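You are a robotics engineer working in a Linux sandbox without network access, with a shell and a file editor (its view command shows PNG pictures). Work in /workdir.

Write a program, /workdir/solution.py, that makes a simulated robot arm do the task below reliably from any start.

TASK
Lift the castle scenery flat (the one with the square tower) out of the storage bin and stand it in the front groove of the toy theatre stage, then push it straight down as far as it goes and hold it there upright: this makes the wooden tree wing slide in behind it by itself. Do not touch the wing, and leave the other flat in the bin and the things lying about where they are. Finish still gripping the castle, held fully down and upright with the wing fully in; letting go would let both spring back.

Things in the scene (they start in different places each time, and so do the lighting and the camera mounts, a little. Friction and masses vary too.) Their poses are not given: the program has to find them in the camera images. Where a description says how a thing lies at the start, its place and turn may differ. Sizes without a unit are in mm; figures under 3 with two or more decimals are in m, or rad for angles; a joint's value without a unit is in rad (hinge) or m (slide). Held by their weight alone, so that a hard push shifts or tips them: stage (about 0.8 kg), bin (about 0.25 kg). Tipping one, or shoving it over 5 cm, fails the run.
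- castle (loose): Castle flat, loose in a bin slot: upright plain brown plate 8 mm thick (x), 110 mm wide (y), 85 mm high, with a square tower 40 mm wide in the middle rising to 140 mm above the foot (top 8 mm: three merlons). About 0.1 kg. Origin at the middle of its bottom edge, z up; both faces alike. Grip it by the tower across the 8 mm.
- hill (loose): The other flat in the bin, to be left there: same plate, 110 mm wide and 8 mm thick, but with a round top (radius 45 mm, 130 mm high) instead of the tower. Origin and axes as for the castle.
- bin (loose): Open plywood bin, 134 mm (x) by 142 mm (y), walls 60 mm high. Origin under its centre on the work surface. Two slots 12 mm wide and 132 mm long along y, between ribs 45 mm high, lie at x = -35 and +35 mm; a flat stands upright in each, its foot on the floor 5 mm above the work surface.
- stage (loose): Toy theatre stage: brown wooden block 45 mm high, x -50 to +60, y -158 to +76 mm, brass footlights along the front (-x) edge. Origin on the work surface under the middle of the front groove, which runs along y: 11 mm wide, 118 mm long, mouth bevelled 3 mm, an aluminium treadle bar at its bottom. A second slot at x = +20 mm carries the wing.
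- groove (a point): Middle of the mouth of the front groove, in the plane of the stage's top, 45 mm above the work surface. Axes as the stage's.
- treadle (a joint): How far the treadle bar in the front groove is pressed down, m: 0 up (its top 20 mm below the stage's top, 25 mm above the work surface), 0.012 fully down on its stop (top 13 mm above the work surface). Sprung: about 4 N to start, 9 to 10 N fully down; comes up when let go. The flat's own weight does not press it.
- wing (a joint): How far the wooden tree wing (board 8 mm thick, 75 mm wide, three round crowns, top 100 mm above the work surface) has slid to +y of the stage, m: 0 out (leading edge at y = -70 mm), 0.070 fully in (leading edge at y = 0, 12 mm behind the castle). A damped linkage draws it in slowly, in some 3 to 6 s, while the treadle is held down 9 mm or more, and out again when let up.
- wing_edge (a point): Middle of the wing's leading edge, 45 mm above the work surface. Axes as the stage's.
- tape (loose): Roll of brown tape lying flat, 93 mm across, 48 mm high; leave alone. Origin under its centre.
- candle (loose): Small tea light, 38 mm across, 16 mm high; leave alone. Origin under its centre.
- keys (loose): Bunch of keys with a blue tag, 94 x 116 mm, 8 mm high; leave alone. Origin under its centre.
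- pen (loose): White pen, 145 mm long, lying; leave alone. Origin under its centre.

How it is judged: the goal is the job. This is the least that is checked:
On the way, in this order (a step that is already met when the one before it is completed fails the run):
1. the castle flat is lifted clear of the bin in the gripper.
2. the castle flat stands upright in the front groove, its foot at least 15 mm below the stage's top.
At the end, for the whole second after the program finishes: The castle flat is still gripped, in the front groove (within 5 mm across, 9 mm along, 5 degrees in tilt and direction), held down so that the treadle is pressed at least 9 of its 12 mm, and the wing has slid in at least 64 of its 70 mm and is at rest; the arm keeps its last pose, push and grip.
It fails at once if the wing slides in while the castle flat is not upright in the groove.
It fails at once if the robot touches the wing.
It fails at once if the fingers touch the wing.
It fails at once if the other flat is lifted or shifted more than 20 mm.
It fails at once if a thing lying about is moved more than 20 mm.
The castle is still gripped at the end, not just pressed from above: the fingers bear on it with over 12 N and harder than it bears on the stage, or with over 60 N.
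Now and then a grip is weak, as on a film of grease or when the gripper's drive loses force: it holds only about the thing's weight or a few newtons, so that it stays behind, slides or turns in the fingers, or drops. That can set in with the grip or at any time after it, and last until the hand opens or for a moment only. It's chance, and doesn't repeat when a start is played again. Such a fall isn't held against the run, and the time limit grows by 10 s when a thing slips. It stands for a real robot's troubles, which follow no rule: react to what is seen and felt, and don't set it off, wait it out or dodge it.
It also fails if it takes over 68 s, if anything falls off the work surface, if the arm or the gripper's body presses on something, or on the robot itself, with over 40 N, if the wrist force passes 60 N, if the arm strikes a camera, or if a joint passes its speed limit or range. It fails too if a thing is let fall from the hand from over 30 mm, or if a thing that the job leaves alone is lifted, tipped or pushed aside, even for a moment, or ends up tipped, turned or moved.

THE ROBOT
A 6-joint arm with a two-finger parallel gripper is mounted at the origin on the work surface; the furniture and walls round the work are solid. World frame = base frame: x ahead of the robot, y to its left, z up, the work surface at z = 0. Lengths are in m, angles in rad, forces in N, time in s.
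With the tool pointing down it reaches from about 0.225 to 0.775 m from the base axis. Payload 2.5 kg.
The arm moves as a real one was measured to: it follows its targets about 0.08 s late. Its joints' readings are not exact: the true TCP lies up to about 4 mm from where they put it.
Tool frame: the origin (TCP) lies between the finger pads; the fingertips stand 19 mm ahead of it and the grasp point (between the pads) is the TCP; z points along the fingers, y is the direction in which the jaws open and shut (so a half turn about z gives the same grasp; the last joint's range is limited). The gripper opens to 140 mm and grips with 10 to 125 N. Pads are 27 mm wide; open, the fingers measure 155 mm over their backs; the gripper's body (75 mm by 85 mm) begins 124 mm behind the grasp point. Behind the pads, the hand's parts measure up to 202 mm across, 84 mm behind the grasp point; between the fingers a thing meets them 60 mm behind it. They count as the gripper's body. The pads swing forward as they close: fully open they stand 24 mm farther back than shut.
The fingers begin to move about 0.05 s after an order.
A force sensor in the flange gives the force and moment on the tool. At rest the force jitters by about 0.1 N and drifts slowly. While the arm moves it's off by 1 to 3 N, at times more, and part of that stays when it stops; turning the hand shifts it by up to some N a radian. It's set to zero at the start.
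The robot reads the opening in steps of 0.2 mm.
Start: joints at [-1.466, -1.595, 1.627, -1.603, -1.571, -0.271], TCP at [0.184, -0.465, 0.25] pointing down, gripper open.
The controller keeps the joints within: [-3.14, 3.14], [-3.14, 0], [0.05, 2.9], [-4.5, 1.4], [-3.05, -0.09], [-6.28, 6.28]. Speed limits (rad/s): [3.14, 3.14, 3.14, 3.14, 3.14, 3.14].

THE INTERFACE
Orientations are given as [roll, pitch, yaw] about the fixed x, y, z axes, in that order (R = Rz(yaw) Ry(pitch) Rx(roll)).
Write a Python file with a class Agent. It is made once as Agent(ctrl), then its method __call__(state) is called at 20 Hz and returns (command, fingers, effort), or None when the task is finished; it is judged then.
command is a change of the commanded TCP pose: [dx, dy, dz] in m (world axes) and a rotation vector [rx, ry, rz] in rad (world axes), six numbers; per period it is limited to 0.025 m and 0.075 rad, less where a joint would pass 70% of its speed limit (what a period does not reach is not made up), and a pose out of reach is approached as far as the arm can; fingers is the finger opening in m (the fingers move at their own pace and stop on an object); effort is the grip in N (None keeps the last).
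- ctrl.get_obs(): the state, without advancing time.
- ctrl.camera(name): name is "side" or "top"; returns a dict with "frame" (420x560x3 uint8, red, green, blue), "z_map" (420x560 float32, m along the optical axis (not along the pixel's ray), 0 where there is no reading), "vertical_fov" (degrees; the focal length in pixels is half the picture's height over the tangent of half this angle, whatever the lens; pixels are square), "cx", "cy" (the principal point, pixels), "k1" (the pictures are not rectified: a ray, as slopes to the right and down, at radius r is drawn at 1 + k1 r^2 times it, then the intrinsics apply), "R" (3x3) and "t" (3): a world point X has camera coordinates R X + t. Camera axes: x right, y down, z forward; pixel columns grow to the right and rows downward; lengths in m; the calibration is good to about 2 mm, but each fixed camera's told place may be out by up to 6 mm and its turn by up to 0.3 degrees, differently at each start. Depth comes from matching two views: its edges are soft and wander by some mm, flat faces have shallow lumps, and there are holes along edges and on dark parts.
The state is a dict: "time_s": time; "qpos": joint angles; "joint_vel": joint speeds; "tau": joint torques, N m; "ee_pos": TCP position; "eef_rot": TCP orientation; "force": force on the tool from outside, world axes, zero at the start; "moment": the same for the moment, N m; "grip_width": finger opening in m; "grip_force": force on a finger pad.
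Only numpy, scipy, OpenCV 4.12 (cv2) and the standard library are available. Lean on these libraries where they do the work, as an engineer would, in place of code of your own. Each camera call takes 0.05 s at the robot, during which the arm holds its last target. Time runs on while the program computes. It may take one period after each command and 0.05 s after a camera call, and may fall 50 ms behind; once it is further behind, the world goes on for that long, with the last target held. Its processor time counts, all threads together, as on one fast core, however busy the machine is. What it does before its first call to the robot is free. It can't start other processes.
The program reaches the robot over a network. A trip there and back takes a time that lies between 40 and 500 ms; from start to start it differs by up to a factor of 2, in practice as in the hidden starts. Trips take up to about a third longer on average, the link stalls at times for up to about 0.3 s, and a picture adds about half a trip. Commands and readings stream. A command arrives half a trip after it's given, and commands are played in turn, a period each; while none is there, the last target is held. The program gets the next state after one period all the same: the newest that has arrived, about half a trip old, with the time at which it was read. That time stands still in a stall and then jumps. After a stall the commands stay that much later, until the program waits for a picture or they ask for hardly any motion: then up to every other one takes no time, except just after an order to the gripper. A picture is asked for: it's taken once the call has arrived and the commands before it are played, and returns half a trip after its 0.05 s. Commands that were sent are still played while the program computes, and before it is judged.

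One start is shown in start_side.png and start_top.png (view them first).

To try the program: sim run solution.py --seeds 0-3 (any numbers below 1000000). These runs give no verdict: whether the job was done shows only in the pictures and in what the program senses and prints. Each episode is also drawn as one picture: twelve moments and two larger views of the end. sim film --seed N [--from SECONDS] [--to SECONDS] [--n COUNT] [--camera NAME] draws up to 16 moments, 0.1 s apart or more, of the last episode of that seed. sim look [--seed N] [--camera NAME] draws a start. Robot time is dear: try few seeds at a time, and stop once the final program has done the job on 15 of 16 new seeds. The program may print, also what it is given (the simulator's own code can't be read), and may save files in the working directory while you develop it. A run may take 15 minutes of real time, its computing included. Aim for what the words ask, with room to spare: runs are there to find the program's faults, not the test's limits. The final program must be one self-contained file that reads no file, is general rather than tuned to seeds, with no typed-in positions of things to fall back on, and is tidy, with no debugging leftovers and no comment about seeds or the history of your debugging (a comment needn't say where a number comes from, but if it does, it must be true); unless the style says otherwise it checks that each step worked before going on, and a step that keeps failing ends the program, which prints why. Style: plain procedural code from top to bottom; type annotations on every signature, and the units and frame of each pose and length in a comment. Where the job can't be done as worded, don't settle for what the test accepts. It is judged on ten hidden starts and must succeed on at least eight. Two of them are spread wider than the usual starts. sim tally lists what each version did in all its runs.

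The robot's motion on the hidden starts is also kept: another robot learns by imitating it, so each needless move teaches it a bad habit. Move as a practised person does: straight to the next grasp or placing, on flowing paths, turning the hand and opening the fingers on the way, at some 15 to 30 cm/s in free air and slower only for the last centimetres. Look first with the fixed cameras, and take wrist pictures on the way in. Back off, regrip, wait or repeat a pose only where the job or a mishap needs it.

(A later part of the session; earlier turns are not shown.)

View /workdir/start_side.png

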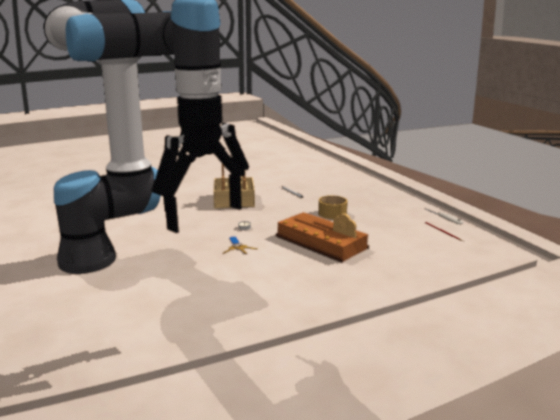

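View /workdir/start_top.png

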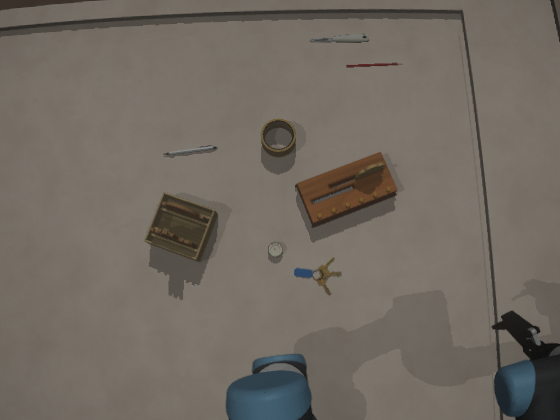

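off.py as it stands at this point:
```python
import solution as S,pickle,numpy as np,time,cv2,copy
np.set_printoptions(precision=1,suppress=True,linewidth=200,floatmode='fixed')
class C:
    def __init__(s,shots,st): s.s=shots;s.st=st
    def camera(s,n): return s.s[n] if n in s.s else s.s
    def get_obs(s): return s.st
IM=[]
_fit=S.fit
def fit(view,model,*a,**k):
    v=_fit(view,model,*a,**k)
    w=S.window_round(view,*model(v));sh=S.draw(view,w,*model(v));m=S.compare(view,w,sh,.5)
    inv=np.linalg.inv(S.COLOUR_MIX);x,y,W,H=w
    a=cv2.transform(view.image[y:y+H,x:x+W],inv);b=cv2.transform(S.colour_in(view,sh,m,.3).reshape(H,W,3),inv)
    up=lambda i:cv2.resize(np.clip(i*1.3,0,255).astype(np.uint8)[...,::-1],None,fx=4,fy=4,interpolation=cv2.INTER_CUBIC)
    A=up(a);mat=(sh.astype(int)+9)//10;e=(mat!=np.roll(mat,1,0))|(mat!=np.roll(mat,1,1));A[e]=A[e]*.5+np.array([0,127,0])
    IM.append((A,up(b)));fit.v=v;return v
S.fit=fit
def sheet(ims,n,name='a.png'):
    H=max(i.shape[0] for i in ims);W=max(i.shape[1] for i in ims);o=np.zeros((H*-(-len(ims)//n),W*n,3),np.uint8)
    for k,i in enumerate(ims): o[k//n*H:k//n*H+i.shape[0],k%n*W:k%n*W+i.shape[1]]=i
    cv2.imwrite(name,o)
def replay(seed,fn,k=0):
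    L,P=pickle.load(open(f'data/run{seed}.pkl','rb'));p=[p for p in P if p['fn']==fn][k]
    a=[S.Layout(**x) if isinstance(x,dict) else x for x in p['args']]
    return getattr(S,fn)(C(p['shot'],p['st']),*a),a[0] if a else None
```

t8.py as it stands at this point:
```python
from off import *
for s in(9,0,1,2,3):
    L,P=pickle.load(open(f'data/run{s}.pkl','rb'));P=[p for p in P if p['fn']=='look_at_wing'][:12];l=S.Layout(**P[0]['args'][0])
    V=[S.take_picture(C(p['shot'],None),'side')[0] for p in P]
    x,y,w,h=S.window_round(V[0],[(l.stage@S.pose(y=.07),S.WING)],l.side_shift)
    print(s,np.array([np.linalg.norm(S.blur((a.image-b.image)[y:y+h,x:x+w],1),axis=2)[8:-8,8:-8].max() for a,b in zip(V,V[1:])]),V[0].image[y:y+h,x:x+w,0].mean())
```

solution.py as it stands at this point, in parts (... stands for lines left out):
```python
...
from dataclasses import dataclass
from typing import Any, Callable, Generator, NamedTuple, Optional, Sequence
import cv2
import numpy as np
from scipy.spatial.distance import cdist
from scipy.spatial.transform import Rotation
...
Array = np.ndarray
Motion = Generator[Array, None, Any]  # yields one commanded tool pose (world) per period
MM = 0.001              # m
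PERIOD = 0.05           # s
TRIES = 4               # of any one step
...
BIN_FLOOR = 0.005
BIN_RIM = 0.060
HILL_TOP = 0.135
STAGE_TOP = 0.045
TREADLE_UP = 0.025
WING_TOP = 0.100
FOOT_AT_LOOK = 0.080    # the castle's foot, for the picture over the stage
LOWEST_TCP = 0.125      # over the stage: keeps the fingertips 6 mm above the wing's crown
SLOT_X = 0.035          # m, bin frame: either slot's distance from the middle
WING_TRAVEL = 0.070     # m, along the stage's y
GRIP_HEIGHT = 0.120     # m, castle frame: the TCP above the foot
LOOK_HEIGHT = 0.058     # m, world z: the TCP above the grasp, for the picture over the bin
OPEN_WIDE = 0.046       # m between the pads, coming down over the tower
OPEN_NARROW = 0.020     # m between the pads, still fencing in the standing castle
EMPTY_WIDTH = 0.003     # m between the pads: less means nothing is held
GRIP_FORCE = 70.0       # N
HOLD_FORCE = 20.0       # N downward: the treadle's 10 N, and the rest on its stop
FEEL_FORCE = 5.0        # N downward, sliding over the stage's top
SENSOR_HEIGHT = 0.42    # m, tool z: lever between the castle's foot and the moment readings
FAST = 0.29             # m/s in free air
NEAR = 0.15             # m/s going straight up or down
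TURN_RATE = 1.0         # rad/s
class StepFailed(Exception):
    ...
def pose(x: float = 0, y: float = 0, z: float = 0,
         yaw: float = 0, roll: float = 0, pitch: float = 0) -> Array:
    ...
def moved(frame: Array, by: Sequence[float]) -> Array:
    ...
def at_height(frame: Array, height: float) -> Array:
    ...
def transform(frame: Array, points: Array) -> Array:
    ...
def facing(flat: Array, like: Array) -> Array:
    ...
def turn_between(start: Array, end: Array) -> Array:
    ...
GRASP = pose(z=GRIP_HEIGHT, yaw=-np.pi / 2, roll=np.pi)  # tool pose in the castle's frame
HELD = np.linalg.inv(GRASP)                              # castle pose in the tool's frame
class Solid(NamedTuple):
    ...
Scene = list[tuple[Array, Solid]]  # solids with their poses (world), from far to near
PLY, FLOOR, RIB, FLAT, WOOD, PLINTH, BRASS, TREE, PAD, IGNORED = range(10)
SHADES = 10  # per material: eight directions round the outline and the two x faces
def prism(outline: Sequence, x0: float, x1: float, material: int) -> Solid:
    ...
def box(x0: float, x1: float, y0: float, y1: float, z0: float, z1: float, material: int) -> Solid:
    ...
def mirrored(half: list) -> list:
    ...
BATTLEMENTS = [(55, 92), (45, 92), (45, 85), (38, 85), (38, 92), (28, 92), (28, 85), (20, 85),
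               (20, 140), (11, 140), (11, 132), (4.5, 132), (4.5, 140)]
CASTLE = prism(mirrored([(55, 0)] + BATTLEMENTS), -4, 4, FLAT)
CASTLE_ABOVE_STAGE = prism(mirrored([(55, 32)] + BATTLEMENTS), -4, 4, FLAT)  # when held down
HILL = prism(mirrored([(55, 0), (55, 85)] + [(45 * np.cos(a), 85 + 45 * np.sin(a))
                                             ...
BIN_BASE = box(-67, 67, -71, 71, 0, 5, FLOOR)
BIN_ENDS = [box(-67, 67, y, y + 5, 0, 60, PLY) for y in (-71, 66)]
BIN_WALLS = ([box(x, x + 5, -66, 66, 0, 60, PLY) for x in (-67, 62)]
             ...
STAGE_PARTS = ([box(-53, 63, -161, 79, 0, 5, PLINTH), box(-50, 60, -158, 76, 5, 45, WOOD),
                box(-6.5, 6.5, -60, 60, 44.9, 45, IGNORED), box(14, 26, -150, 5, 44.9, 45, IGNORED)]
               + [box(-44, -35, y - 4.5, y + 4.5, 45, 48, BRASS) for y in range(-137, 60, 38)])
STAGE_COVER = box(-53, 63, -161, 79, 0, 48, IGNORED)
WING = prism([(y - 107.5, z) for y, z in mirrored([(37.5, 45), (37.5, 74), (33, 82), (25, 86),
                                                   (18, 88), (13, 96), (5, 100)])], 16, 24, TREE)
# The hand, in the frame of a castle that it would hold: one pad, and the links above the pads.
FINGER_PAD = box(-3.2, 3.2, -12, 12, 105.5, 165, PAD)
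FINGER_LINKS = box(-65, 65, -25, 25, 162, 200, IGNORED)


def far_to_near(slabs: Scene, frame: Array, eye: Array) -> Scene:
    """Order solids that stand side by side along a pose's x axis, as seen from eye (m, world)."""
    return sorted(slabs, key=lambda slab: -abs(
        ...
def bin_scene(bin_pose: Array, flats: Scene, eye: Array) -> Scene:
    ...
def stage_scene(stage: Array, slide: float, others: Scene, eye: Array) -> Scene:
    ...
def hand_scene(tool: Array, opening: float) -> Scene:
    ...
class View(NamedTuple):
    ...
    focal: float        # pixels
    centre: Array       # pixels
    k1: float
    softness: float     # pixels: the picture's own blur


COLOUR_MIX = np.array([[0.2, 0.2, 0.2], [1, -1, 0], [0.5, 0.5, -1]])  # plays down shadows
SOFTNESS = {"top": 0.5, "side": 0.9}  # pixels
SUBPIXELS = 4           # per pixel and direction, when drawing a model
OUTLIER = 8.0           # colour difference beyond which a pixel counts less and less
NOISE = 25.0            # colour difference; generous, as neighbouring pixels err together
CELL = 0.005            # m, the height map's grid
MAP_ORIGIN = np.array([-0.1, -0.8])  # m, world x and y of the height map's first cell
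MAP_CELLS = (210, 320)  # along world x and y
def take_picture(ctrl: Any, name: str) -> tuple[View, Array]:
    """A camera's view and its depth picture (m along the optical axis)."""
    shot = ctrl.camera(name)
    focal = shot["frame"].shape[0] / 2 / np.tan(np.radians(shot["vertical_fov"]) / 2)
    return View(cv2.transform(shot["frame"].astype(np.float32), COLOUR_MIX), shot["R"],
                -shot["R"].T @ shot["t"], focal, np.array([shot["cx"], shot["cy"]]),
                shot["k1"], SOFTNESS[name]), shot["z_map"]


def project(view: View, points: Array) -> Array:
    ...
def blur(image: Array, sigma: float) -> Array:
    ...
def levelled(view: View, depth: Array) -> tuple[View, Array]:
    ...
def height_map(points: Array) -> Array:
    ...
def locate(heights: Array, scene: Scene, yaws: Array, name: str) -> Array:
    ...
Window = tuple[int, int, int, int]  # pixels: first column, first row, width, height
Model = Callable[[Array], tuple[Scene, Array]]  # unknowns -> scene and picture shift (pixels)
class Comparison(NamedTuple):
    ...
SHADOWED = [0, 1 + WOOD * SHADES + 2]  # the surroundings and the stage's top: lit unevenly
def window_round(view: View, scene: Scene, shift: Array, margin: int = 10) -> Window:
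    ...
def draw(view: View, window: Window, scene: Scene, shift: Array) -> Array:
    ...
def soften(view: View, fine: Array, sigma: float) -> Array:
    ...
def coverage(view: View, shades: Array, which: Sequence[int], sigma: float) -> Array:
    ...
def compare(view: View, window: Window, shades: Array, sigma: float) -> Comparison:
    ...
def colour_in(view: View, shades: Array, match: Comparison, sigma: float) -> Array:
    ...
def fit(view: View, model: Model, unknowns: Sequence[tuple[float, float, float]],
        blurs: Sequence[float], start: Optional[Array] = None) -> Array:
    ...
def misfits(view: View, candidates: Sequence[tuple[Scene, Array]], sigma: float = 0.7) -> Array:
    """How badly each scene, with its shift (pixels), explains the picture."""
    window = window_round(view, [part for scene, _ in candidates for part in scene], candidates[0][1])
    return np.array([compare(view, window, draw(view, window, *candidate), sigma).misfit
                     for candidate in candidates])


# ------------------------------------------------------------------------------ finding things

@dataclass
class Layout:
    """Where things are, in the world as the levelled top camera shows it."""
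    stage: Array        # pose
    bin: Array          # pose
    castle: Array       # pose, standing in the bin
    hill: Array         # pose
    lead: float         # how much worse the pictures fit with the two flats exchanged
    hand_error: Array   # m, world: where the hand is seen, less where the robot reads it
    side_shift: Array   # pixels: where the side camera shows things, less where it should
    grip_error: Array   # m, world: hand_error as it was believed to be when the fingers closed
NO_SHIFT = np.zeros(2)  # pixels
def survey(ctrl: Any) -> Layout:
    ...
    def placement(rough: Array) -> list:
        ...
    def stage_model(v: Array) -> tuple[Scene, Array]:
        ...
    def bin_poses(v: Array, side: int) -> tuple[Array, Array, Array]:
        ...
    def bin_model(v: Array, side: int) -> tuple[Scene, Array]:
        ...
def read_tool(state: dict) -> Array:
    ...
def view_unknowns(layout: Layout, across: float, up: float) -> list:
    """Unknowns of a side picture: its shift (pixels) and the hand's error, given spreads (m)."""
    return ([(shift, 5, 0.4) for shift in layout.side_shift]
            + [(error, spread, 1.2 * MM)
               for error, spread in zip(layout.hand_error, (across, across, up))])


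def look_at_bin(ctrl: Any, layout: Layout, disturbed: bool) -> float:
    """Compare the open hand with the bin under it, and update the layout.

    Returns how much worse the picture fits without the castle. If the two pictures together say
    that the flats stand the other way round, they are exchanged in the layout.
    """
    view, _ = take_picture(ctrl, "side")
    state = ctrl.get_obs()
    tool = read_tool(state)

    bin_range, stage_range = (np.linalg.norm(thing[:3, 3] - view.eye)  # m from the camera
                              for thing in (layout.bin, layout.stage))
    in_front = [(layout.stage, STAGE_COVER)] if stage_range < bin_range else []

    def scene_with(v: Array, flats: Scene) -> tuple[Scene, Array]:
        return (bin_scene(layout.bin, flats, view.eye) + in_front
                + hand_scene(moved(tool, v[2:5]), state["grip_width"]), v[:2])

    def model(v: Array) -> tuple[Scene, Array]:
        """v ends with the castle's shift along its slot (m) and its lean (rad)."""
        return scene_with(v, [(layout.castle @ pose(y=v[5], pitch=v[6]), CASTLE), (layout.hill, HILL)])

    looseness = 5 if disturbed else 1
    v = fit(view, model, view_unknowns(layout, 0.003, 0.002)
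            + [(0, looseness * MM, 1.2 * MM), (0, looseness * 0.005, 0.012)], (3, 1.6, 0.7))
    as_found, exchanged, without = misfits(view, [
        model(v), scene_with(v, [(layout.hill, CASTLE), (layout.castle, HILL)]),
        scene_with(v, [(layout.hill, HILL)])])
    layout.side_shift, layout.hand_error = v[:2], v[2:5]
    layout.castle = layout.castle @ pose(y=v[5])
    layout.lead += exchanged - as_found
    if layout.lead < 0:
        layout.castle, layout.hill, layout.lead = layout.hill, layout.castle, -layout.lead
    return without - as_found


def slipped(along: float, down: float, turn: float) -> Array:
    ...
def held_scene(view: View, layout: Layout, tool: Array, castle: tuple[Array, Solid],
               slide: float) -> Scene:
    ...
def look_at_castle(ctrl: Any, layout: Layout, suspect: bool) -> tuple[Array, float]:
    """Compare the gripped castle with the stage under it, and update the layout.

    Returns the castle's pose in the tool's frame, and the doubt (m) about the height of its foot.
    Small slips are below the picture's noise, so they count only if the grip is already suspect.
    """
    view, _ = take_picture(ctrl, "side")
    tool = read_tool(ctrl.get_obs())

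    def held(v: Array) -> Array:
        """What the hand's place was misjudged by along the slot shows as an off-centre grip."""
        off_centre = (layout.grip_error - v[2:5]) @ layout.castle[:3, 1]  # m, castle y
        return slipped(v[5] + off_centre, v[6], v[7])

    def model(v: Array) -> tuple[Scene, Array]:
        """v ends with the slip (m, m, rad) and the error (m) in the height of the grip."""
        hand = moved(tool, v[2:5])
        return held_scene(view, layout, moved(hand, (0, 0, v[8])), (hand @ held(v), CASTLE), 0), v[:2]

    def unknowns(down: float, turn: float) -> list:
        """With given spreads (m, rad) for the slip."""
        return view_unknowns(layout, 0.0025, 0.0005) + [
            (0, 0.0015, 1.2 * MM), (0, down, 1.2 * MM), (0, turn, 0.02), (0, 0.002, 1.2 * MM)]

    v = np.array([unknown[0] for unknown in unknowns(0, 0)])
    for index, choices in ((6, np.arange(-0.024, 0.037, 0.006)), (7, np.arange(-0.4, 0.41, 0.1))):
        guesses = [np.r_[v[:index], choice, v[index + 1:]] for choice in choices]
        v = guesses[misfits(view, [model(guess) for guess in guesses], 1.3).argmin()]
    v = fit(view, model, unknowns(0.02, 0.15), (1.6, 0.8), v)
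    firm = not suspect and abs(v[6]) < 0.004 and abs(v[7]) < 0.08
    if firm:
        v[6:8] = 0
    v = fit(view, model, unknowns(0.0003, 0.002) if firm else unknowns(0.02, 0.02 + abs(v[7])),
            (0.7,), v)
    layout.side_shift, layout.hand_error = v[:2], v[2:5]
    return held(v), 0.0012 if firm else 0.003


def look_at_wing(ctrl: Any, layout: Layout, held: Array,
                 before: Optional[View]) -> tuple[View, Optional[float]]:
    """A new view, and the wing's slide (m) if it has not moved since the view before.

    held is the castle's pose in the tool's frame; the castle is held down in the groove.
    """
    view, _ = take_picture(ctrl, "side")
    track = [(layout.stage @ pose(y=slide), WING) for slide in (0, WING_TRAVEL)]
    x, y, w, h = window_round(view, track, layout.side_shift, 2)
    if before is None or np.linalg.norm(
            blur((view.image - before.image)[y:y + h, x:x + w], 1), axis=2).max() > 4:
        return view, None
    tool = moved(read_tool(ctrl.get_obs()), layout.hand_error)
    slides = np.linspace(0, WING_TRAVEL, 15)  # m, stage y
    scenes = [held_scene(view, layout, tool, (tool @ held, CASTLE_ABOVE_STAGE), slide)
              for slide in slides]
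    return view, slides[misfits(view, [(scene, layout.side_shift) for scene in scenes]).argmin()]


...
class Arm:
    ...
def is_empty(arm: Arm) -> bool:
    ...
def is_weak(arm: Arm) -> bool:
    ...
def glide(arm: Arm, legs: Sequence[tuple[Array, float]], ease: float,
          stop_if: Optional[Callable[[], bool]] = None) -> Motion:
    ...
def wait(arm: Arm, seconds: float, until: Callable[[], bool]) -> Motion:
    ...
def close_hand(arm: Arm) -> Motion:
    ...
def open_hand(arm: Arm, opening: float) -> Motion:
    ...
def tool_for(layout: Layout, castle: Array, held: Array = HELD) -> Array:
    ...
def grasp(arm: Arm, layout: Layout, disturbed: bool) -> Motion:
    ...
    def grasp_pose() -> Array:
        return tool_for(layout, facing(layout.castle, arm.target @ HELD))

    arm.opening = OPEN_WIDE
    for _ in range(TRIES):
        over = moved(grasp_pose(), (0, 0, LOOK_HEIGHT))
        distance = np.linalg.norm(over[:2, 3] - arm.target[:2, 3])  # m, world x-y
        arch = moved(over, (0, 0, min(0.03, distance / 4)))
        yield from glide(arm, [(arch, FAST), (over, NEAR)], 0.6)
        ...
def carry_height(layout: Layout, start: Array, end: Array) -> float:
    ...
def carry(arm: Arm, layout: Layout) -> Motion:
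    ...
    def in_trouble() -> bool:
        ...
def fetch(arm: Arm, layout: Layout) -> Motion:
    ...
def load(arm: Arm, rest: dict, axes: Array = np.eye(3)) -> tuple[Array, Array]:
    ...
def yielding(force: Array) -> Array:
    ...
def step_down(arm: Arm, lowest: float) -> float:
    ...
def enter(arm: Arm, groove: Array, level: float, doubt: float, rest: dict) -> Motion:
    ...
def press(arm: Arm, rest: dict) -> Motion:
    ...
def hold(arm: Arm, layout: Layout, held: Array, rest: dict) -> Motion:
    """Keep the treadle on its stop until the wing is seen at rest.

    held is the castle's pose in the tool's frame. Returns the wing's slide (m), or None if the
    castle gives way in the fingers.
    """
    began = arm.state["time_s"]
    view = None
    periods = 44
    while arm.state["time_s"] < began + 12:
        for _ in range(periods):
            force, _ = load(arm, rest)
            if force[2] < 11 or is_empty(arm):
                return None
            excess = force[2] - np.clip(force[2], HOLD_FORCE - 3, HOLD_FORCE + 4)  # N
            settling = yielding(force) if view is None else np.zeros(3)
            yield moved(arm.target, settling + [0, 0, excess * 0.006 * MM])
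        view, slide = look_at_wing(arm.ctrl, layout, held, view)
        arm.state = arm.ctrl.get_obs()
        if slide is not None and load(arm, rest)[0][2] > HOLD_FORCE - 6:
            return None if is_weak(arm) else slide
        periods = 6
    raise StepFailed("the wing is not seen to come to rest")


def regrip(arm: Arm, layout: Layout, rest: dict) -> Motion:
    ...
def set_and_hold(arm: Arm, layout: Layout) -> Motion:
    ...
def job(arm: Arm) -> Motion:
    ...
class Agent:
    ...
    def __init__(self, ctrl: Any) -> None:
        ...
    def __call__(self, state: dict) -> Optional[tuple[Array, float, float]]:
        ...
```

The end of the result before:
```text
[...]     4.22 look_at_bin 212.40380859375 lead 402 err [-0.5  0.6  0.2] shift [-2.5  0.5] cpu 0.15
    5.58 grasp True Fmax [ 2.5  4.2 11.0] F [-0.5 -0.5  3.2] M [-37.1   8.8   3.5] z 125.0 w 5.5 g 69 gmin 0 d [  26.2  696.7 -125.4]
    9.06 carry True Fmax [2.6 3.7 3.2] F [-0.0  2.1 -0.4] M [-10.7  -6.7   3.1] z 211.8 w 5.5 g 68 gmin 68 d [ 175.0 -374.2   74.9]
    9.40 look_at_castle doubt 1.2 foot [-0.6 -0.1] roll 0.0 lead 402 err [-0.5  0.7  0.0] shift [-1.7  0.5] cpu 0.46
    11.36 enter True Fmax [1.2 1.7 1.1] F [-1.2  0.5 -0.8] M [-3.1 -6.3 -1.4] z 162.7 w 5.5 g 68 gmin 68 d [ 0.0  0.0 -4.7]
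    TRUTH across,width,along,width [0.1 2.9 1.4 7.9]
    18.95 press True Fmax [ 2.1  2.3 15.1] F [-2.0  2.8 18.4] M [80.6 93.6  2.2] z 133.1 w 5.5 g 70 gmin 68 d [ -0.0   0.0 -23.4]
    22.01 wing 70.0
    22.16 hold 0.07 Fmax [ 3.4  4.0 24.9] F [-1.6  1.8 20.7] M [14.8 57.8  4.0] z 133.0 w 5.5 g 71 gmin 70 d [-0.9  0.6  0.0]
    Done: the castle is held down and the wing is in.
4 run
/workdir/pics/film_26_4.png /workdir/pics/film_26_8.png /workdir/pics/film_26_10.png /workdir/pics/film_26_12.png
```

```bash
cd /workdir; mkdir -p truth; for s in 4 8 10 12; do cp data/run$s.pkl truth/; done; cat > t9.py <<'E'
from off import *
import glob,sys,off
def ev(show=False):
  out=[]
  for f in sorted(glob.glob('truth/*.pkl')):
    L,P=pickle.load(open(f,'rb'));p=[p for p in P if p['fn']=='look_at_castle'][0];tr=[p for p in P if p['fn']=='truth'][0]
    l=S.Layout(**p['args'][0]);t=time.process_time();h,d=S.look_at_castle(C(p['shot'],p['st']),l,False);t=time.process_time()-t
    g=S.tool_for(l,S.facing(l.stage,tr['T']@S.HELD),h);e=(tr['p']-g[:3,3])@l.stage[:3,:3]*1e3
    l0=S.Layout(**p['args'][0]);e0=(tr['p']-S.tool_for(l0,S.facing(l.stage,tr['T']@S.HELD))[:3,3])@l.stage[:3,:3]*1e3
    ray=l.stage[:3,3]+p['shot']['R'].T@p['shot']['t'];a=np.degrees(np.arctan2(*(ray@l.stage[:3,:3])[:2]))
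    out.append(e[:2])
    if show: print(f,'err',e[:2],'noLook',e0[:2],'oblique %.0f'%a,'doubt',d,'cpu %.2f'%t,fit.v*1e3)
  return np.array(out)
if __name__=='__main__':
  ev(True);sheet([a for a,b in IM[1::2]]+[b for a,b in IM[1::2]],len(IM)//2)
E
OPENBLAS_NUM_THREADS=1 python3 t9.py
```

View /workdir/a.png

```text
truth/run10.pkl err [1.9 1.5] noLook [ 1.6 -0.1] oblique 17 doubt 0.0012 cpu 0.40 [-2327.5 -1588.6     4.5     1.1    -0.8     0.8     0.1    -0.1    -0.8]
truth/run12.pkl err [0.1 1.4] noLook [0.0 1.9] oblique 13 doubt 0.0012 cpu 0.45 [-1720.7   525.9    -0.5     0.7     0.0    -0.5     0.1     0.1     0.6]
truth/run4.pkl err [ 0.8 -0.0] noLook [0.1 0.7] oblique 16 doubt 0.0012 cpu 0.38 [148.9 825.5  -0.3  -0.4   1.3  -0.8   0.0   0.0   0.2]
truth/run8.pkl err [-1.6 -0.4] noLook [-3.6  0.8] oblique 35 doubt 0.003 cpu 0.57 [ 932.7 1770.4    3.9   -3.8    1.3    0.0   -4.1  -12.2   -0.5]
```

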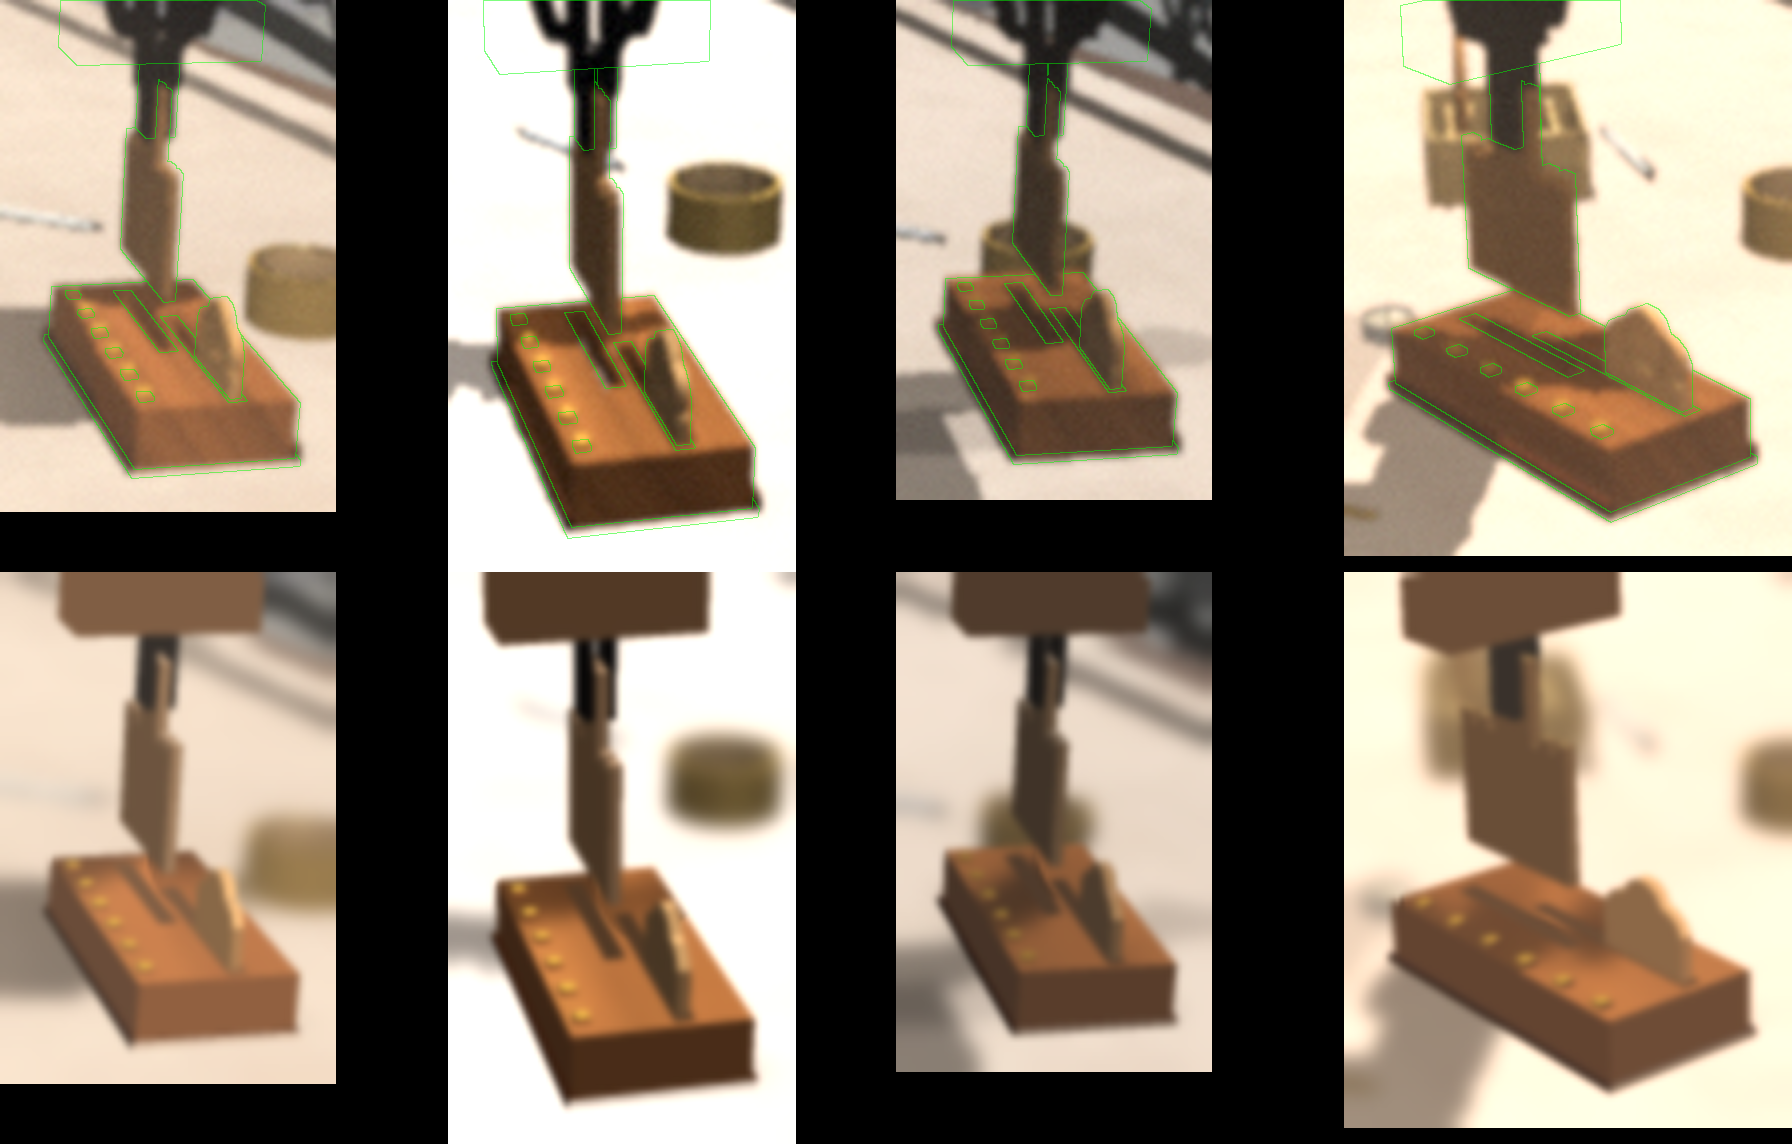

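```bash
cd /workdir; sed -i 's/firm = not suspect and abs(v\[6\]) < 0.004/firm = not suspect and v[6] < 0.004/' solution.py; cat > t10.py <<'E'
from t9 import *
tp=S.take_picture
def mk(g,soft):
    def f(c,n):
        sh=dict(c.camera(n));sh['frame']=(sh['frame']/255.)**g*255/(g*.5**(g-1));v,d=tp(C({n:sh},None),n);return v._replace(softness=soft),d
    return f
for g in(1,1.6,2.2):
  for pad in((3.2,12),(3.5,13.2)):
    for out in (8,16):
      S.OUTLIER=out
      S.take_picture=mk(g,.9);S.FINGER_PAD=S.box(-pad[0],pad[0],-pad[1],pad[1],105.5 if g==1 else 104,165,S.PAD)
      e=ev();print(g,pad,out,e[:,0],e[:,1],np.sqrt((e**2).mean(0)))
S.OUTLIER=8;IM.clear();ev(True);sheet([a for a,b in IM[1::2]],4)
E
OPENBLAS_NUM_THREADS=1 python3 t10.py
```

```text
1 (3.2, 12) 8 [ 1.9  0.1  0.8 -0.5] [ 1.5  1.4 -0.0  1.0] [1.0 1.1]
1 (3.2, 12) 16 [0.5 1.6 1.0 0.1] [-2.3  3.3  0.8  0.6] [1.0 2.1]
1 (3.5, 13.2) 8 [1.6 1.0 1.2 0.3] [-0.4  1.6  0.9  1.3] [1.1 1.1]
1 (3.5, 13.2) 16 [ 1.3 -0.1  1.4  1.4] [-0.6 -0.2  1.4  1.4] [1.2 1.0]
1.6 (3.2, 12) 8 [ 0.6 -0.4  0.3  0.1] [-1.7  0.9  0.5  1.1] [0.4 1.1]
1.6 (3.2, 12) 16 [ 1.1 -0.9  0.4  0.8] [-0.2 -2.3  0.6  1.3] [0.8 1.4]
1.6 (3.5, 13.2) 8 [ 0.9 -0.0  0.5  0.2] [-0.6  0.9  0.5  0.4] [0.5 0.6]
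1.6 (3.5, 13.2) 16 [0.6 0.0 0.3 0.8] [-1.5  1.4  0.6  1.1] [0.5 1.2]
2.2 (3.2, 12) 8 [ 0.8 -0.7  0.1  0.2] [-0.9  0.1  0.7  0.8] [0.6 0.7]
2.2 (3.2, 12) 16 [ 0.6 -0.5  0.1  1.0] [-0.2  1.0  0.6  1.0] [0.6 0.8]
2.2 (3.5, 13.2) 8 [ 0.6 -0.2  0.2  0.0] [-1.3  1.3  0.1  0.1] [0.3 0.9]
2.2 (3.5, 13.2) 16 [ 1.0 -0.3  0.0  0.3] [0.4 1.4 0.2 0.5] [0.5 0.8]
truth/run10.pkl err [ 0.6 -1.3] noLook [ 1.6 -0.1] oblique 17 doubt 0.0012 cpu 0.42 [-2305.3 -1918.5     2.5    -1.5    -0.8    -0.0     0.0     0.1    -0.0]
truth/run12.pkl err [-0.2  1.3] noLook [0.0 1.9] oblique 13 doubt 0.0012 cpu 0.48 [-1598.2   180.6    -0.2     2.7     0.1    -0.7     0.0    -0.2    -0.1]
truth/run4.pkl err [0.2 0.1] noLook [0.1 0.7] oblique 16 doubt 0.0012 cpu 0.40 [164.4 722.5  -0.7   0.2   1.2  -0.6   0.0  -0.0  -0.1]
truth/run8.pkl err [0.0 0.1] noLook [-3.6  0.8] oblique 35 doubt 0.0012 cpu 0.59 [ 891.7 1712.7    4.9   -0.5    1.8    0.9   -0.2   -0.1    0.3]
```

```bash
cd /workdir; python3 - <<'E'
s=open('solution.py').read()
def rep(a,b):
    global s
    assert s.count(a)==1,a
    s=s.replace(a,b)
rep("""    return View(cv2.transform(shot["frame"].astype(np.float32), COLOUR_MIX), shot["R"],
""","""    tones = np.float32(LINEAR_LIGHT if name == "side" else np.arange(256))
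    return View(cv2.transform(cv2.LUT(shot["frame"], tones), COLOUR_MIX), shot["R"],
""")
rep("SOFTNESS = ","LINEAR_LIGHT = 266 * np.linspace(0, 1, 256) ** 2.2  # undoes gamma, so blurred edges mix evenly\nSOFTNESS = ")
rep("box(-3.2, 3.2, -12, 12, 105.5, 165, PAD)","box(-3.5, 3.5, -13, 13, 104, 165, PAD)")
open('solution.py','w').write(s)
E
cat > t11.py <<'E'
from t9 import *
import cProfile,pstats
for s in(0,1,2,3,4,5,8,9,10,12):
    L,P=pickle.load(open(f'data/run{s}.pkl','rb'));p=[p for p in P if p['fn']=='look_at_bin'][0];a=p['args'][0];a.setdefault('grip_error',np.zeros(3));l=S.Layout(**a);l0=l.lead
    e=S.look_at_bin(C(p['shot'],p['st']),l,False)
    P=[p for p in P if p['fn']=='look_at_wing'][:12];o=[];W=[]
    for p,q in zip(P,P[1:]):
        a=q['args'][0];a.setdefault('grip_error',np.zeros(3));lw=S.Layout(**a);u,v=[S.take_picture(C(x['shot'],None),'side')[0] for x in(p,q)]
        x,y,w,h=S.window_round(u,[(lw.stage@S.pose(y=k),S.WING) for k in(0,.07)],lw.side_shift,2)
        o.append(np.linalg.norm(S.blur((u.image-v.image)[y:y+h,x:x+w],1),axis=2).max());W.append(S.look_at_wing(C(q['shot'],q['st']),lw,q['args'][1],v)[1]*1e3)
    print(s,'evid %.0f lead %.0f+%.0f'%(e,l0,l.lead-l0),l.hand_error*1e3,l.side_shift,np.array(o),np.int32(W))
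S.fit=off._fit
pr=cProfile.Profile();pr.enable();ev();pr.disable();pstats.Stats(pr).sort_stats('tottime').print_stats(12)
E
OPENBLAS_NUM_THREADS=1 python3 t11.py | cut -c1-200
```

```text
0 evid 439 lead 459+749 [ 4.2 -3.1  0.4] [-1.9  0.9] [ 1.8  1.5  1.9  1.5  1.4  1.5  1.2  1.5  1.5 13.5  1.3] [70 70 65 65 65 65 65 70 70 65 65]
1 evid 507 lead 225+537 [-2.9  2.9  1.1] [3.5 1.6] [2.2] [70]
2 evid 434 lead 330+199 [1.8 0.0 1.3] [-1.3 -1.8] [7.4] [70]
3 evid 369 lead 319+425 [ 1.9 -0.1  1.2] [0.7 2.4] [1.9] [70]
4 evid 379 lead 347+344 [0.3 2.6 1.3] [-0.1  0.9] [3.1] [70]
5 evid 313 lead 241+184 [2.2 0.9 1.9] [-1.9 -1.0] [] []
8 evid 297 lead 516+197 [ 2.7 -1.2  1.2] [0.7 2.0] [9.2 1.6] [70 70]
9 evid 484 lead 805+794 [ 5.5 -2.0  2.2] [-4.4  0.5] [74.7 62.8 49.9 43.9 33.0 31.4 22.8  7.9  1.6  2.1  1.8] [25 35 45 55 60 65 70 70 70 70 70]
10 evid 406 lead 381+551 [ 4.5  0.6 -1.1] [-2.5 -1.8] [3.5] [70]
12 evid 326 lead 208+290 [-0.3  1.7  0.5] [-2.5  0.5] [1.6] [70]
         348454 function calls (348444 primitive calls) in 1.848 seconds

   Ordered by: internal time
   List reduced from 244 to 12 due to restriction <12>

   ncalls  tottime  percall  cumtime  percall filename:lineno(function)
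     2547    0.531    0.000    0.531    0.000 {compare}
    13892    0.230    0.000    0.230    0.000 {method 'reduce' of 'numpy.ufunc' objects}
     2763    0.168    0.000    0.168    0.000 {resize}
     3343    0.138    0.000    0.138    0.000 {GaussianBlur}
      332    0.131    0.000    0.320    0.001 /workdir/solution.py:320(draw)
      116    0.109    0.001    1.099    0.009 /workdir/solution.py:345(compare)
      220    0.061    0.000    0.061    0.000 {LUT}
     6084    0.053    0.000    0.063    0.000 /workdir/solution.py:224(project)
      332    0.047    0.000    0.047    0.000 {built-in method numpy._core._multiarray_umath.c_einsum}
        8    0.041    0.005    0.953    0.119 /workdir/solution.py:378(fit)
    23018    0.039    0.000    0.039    0.000 {fillPoly}
```

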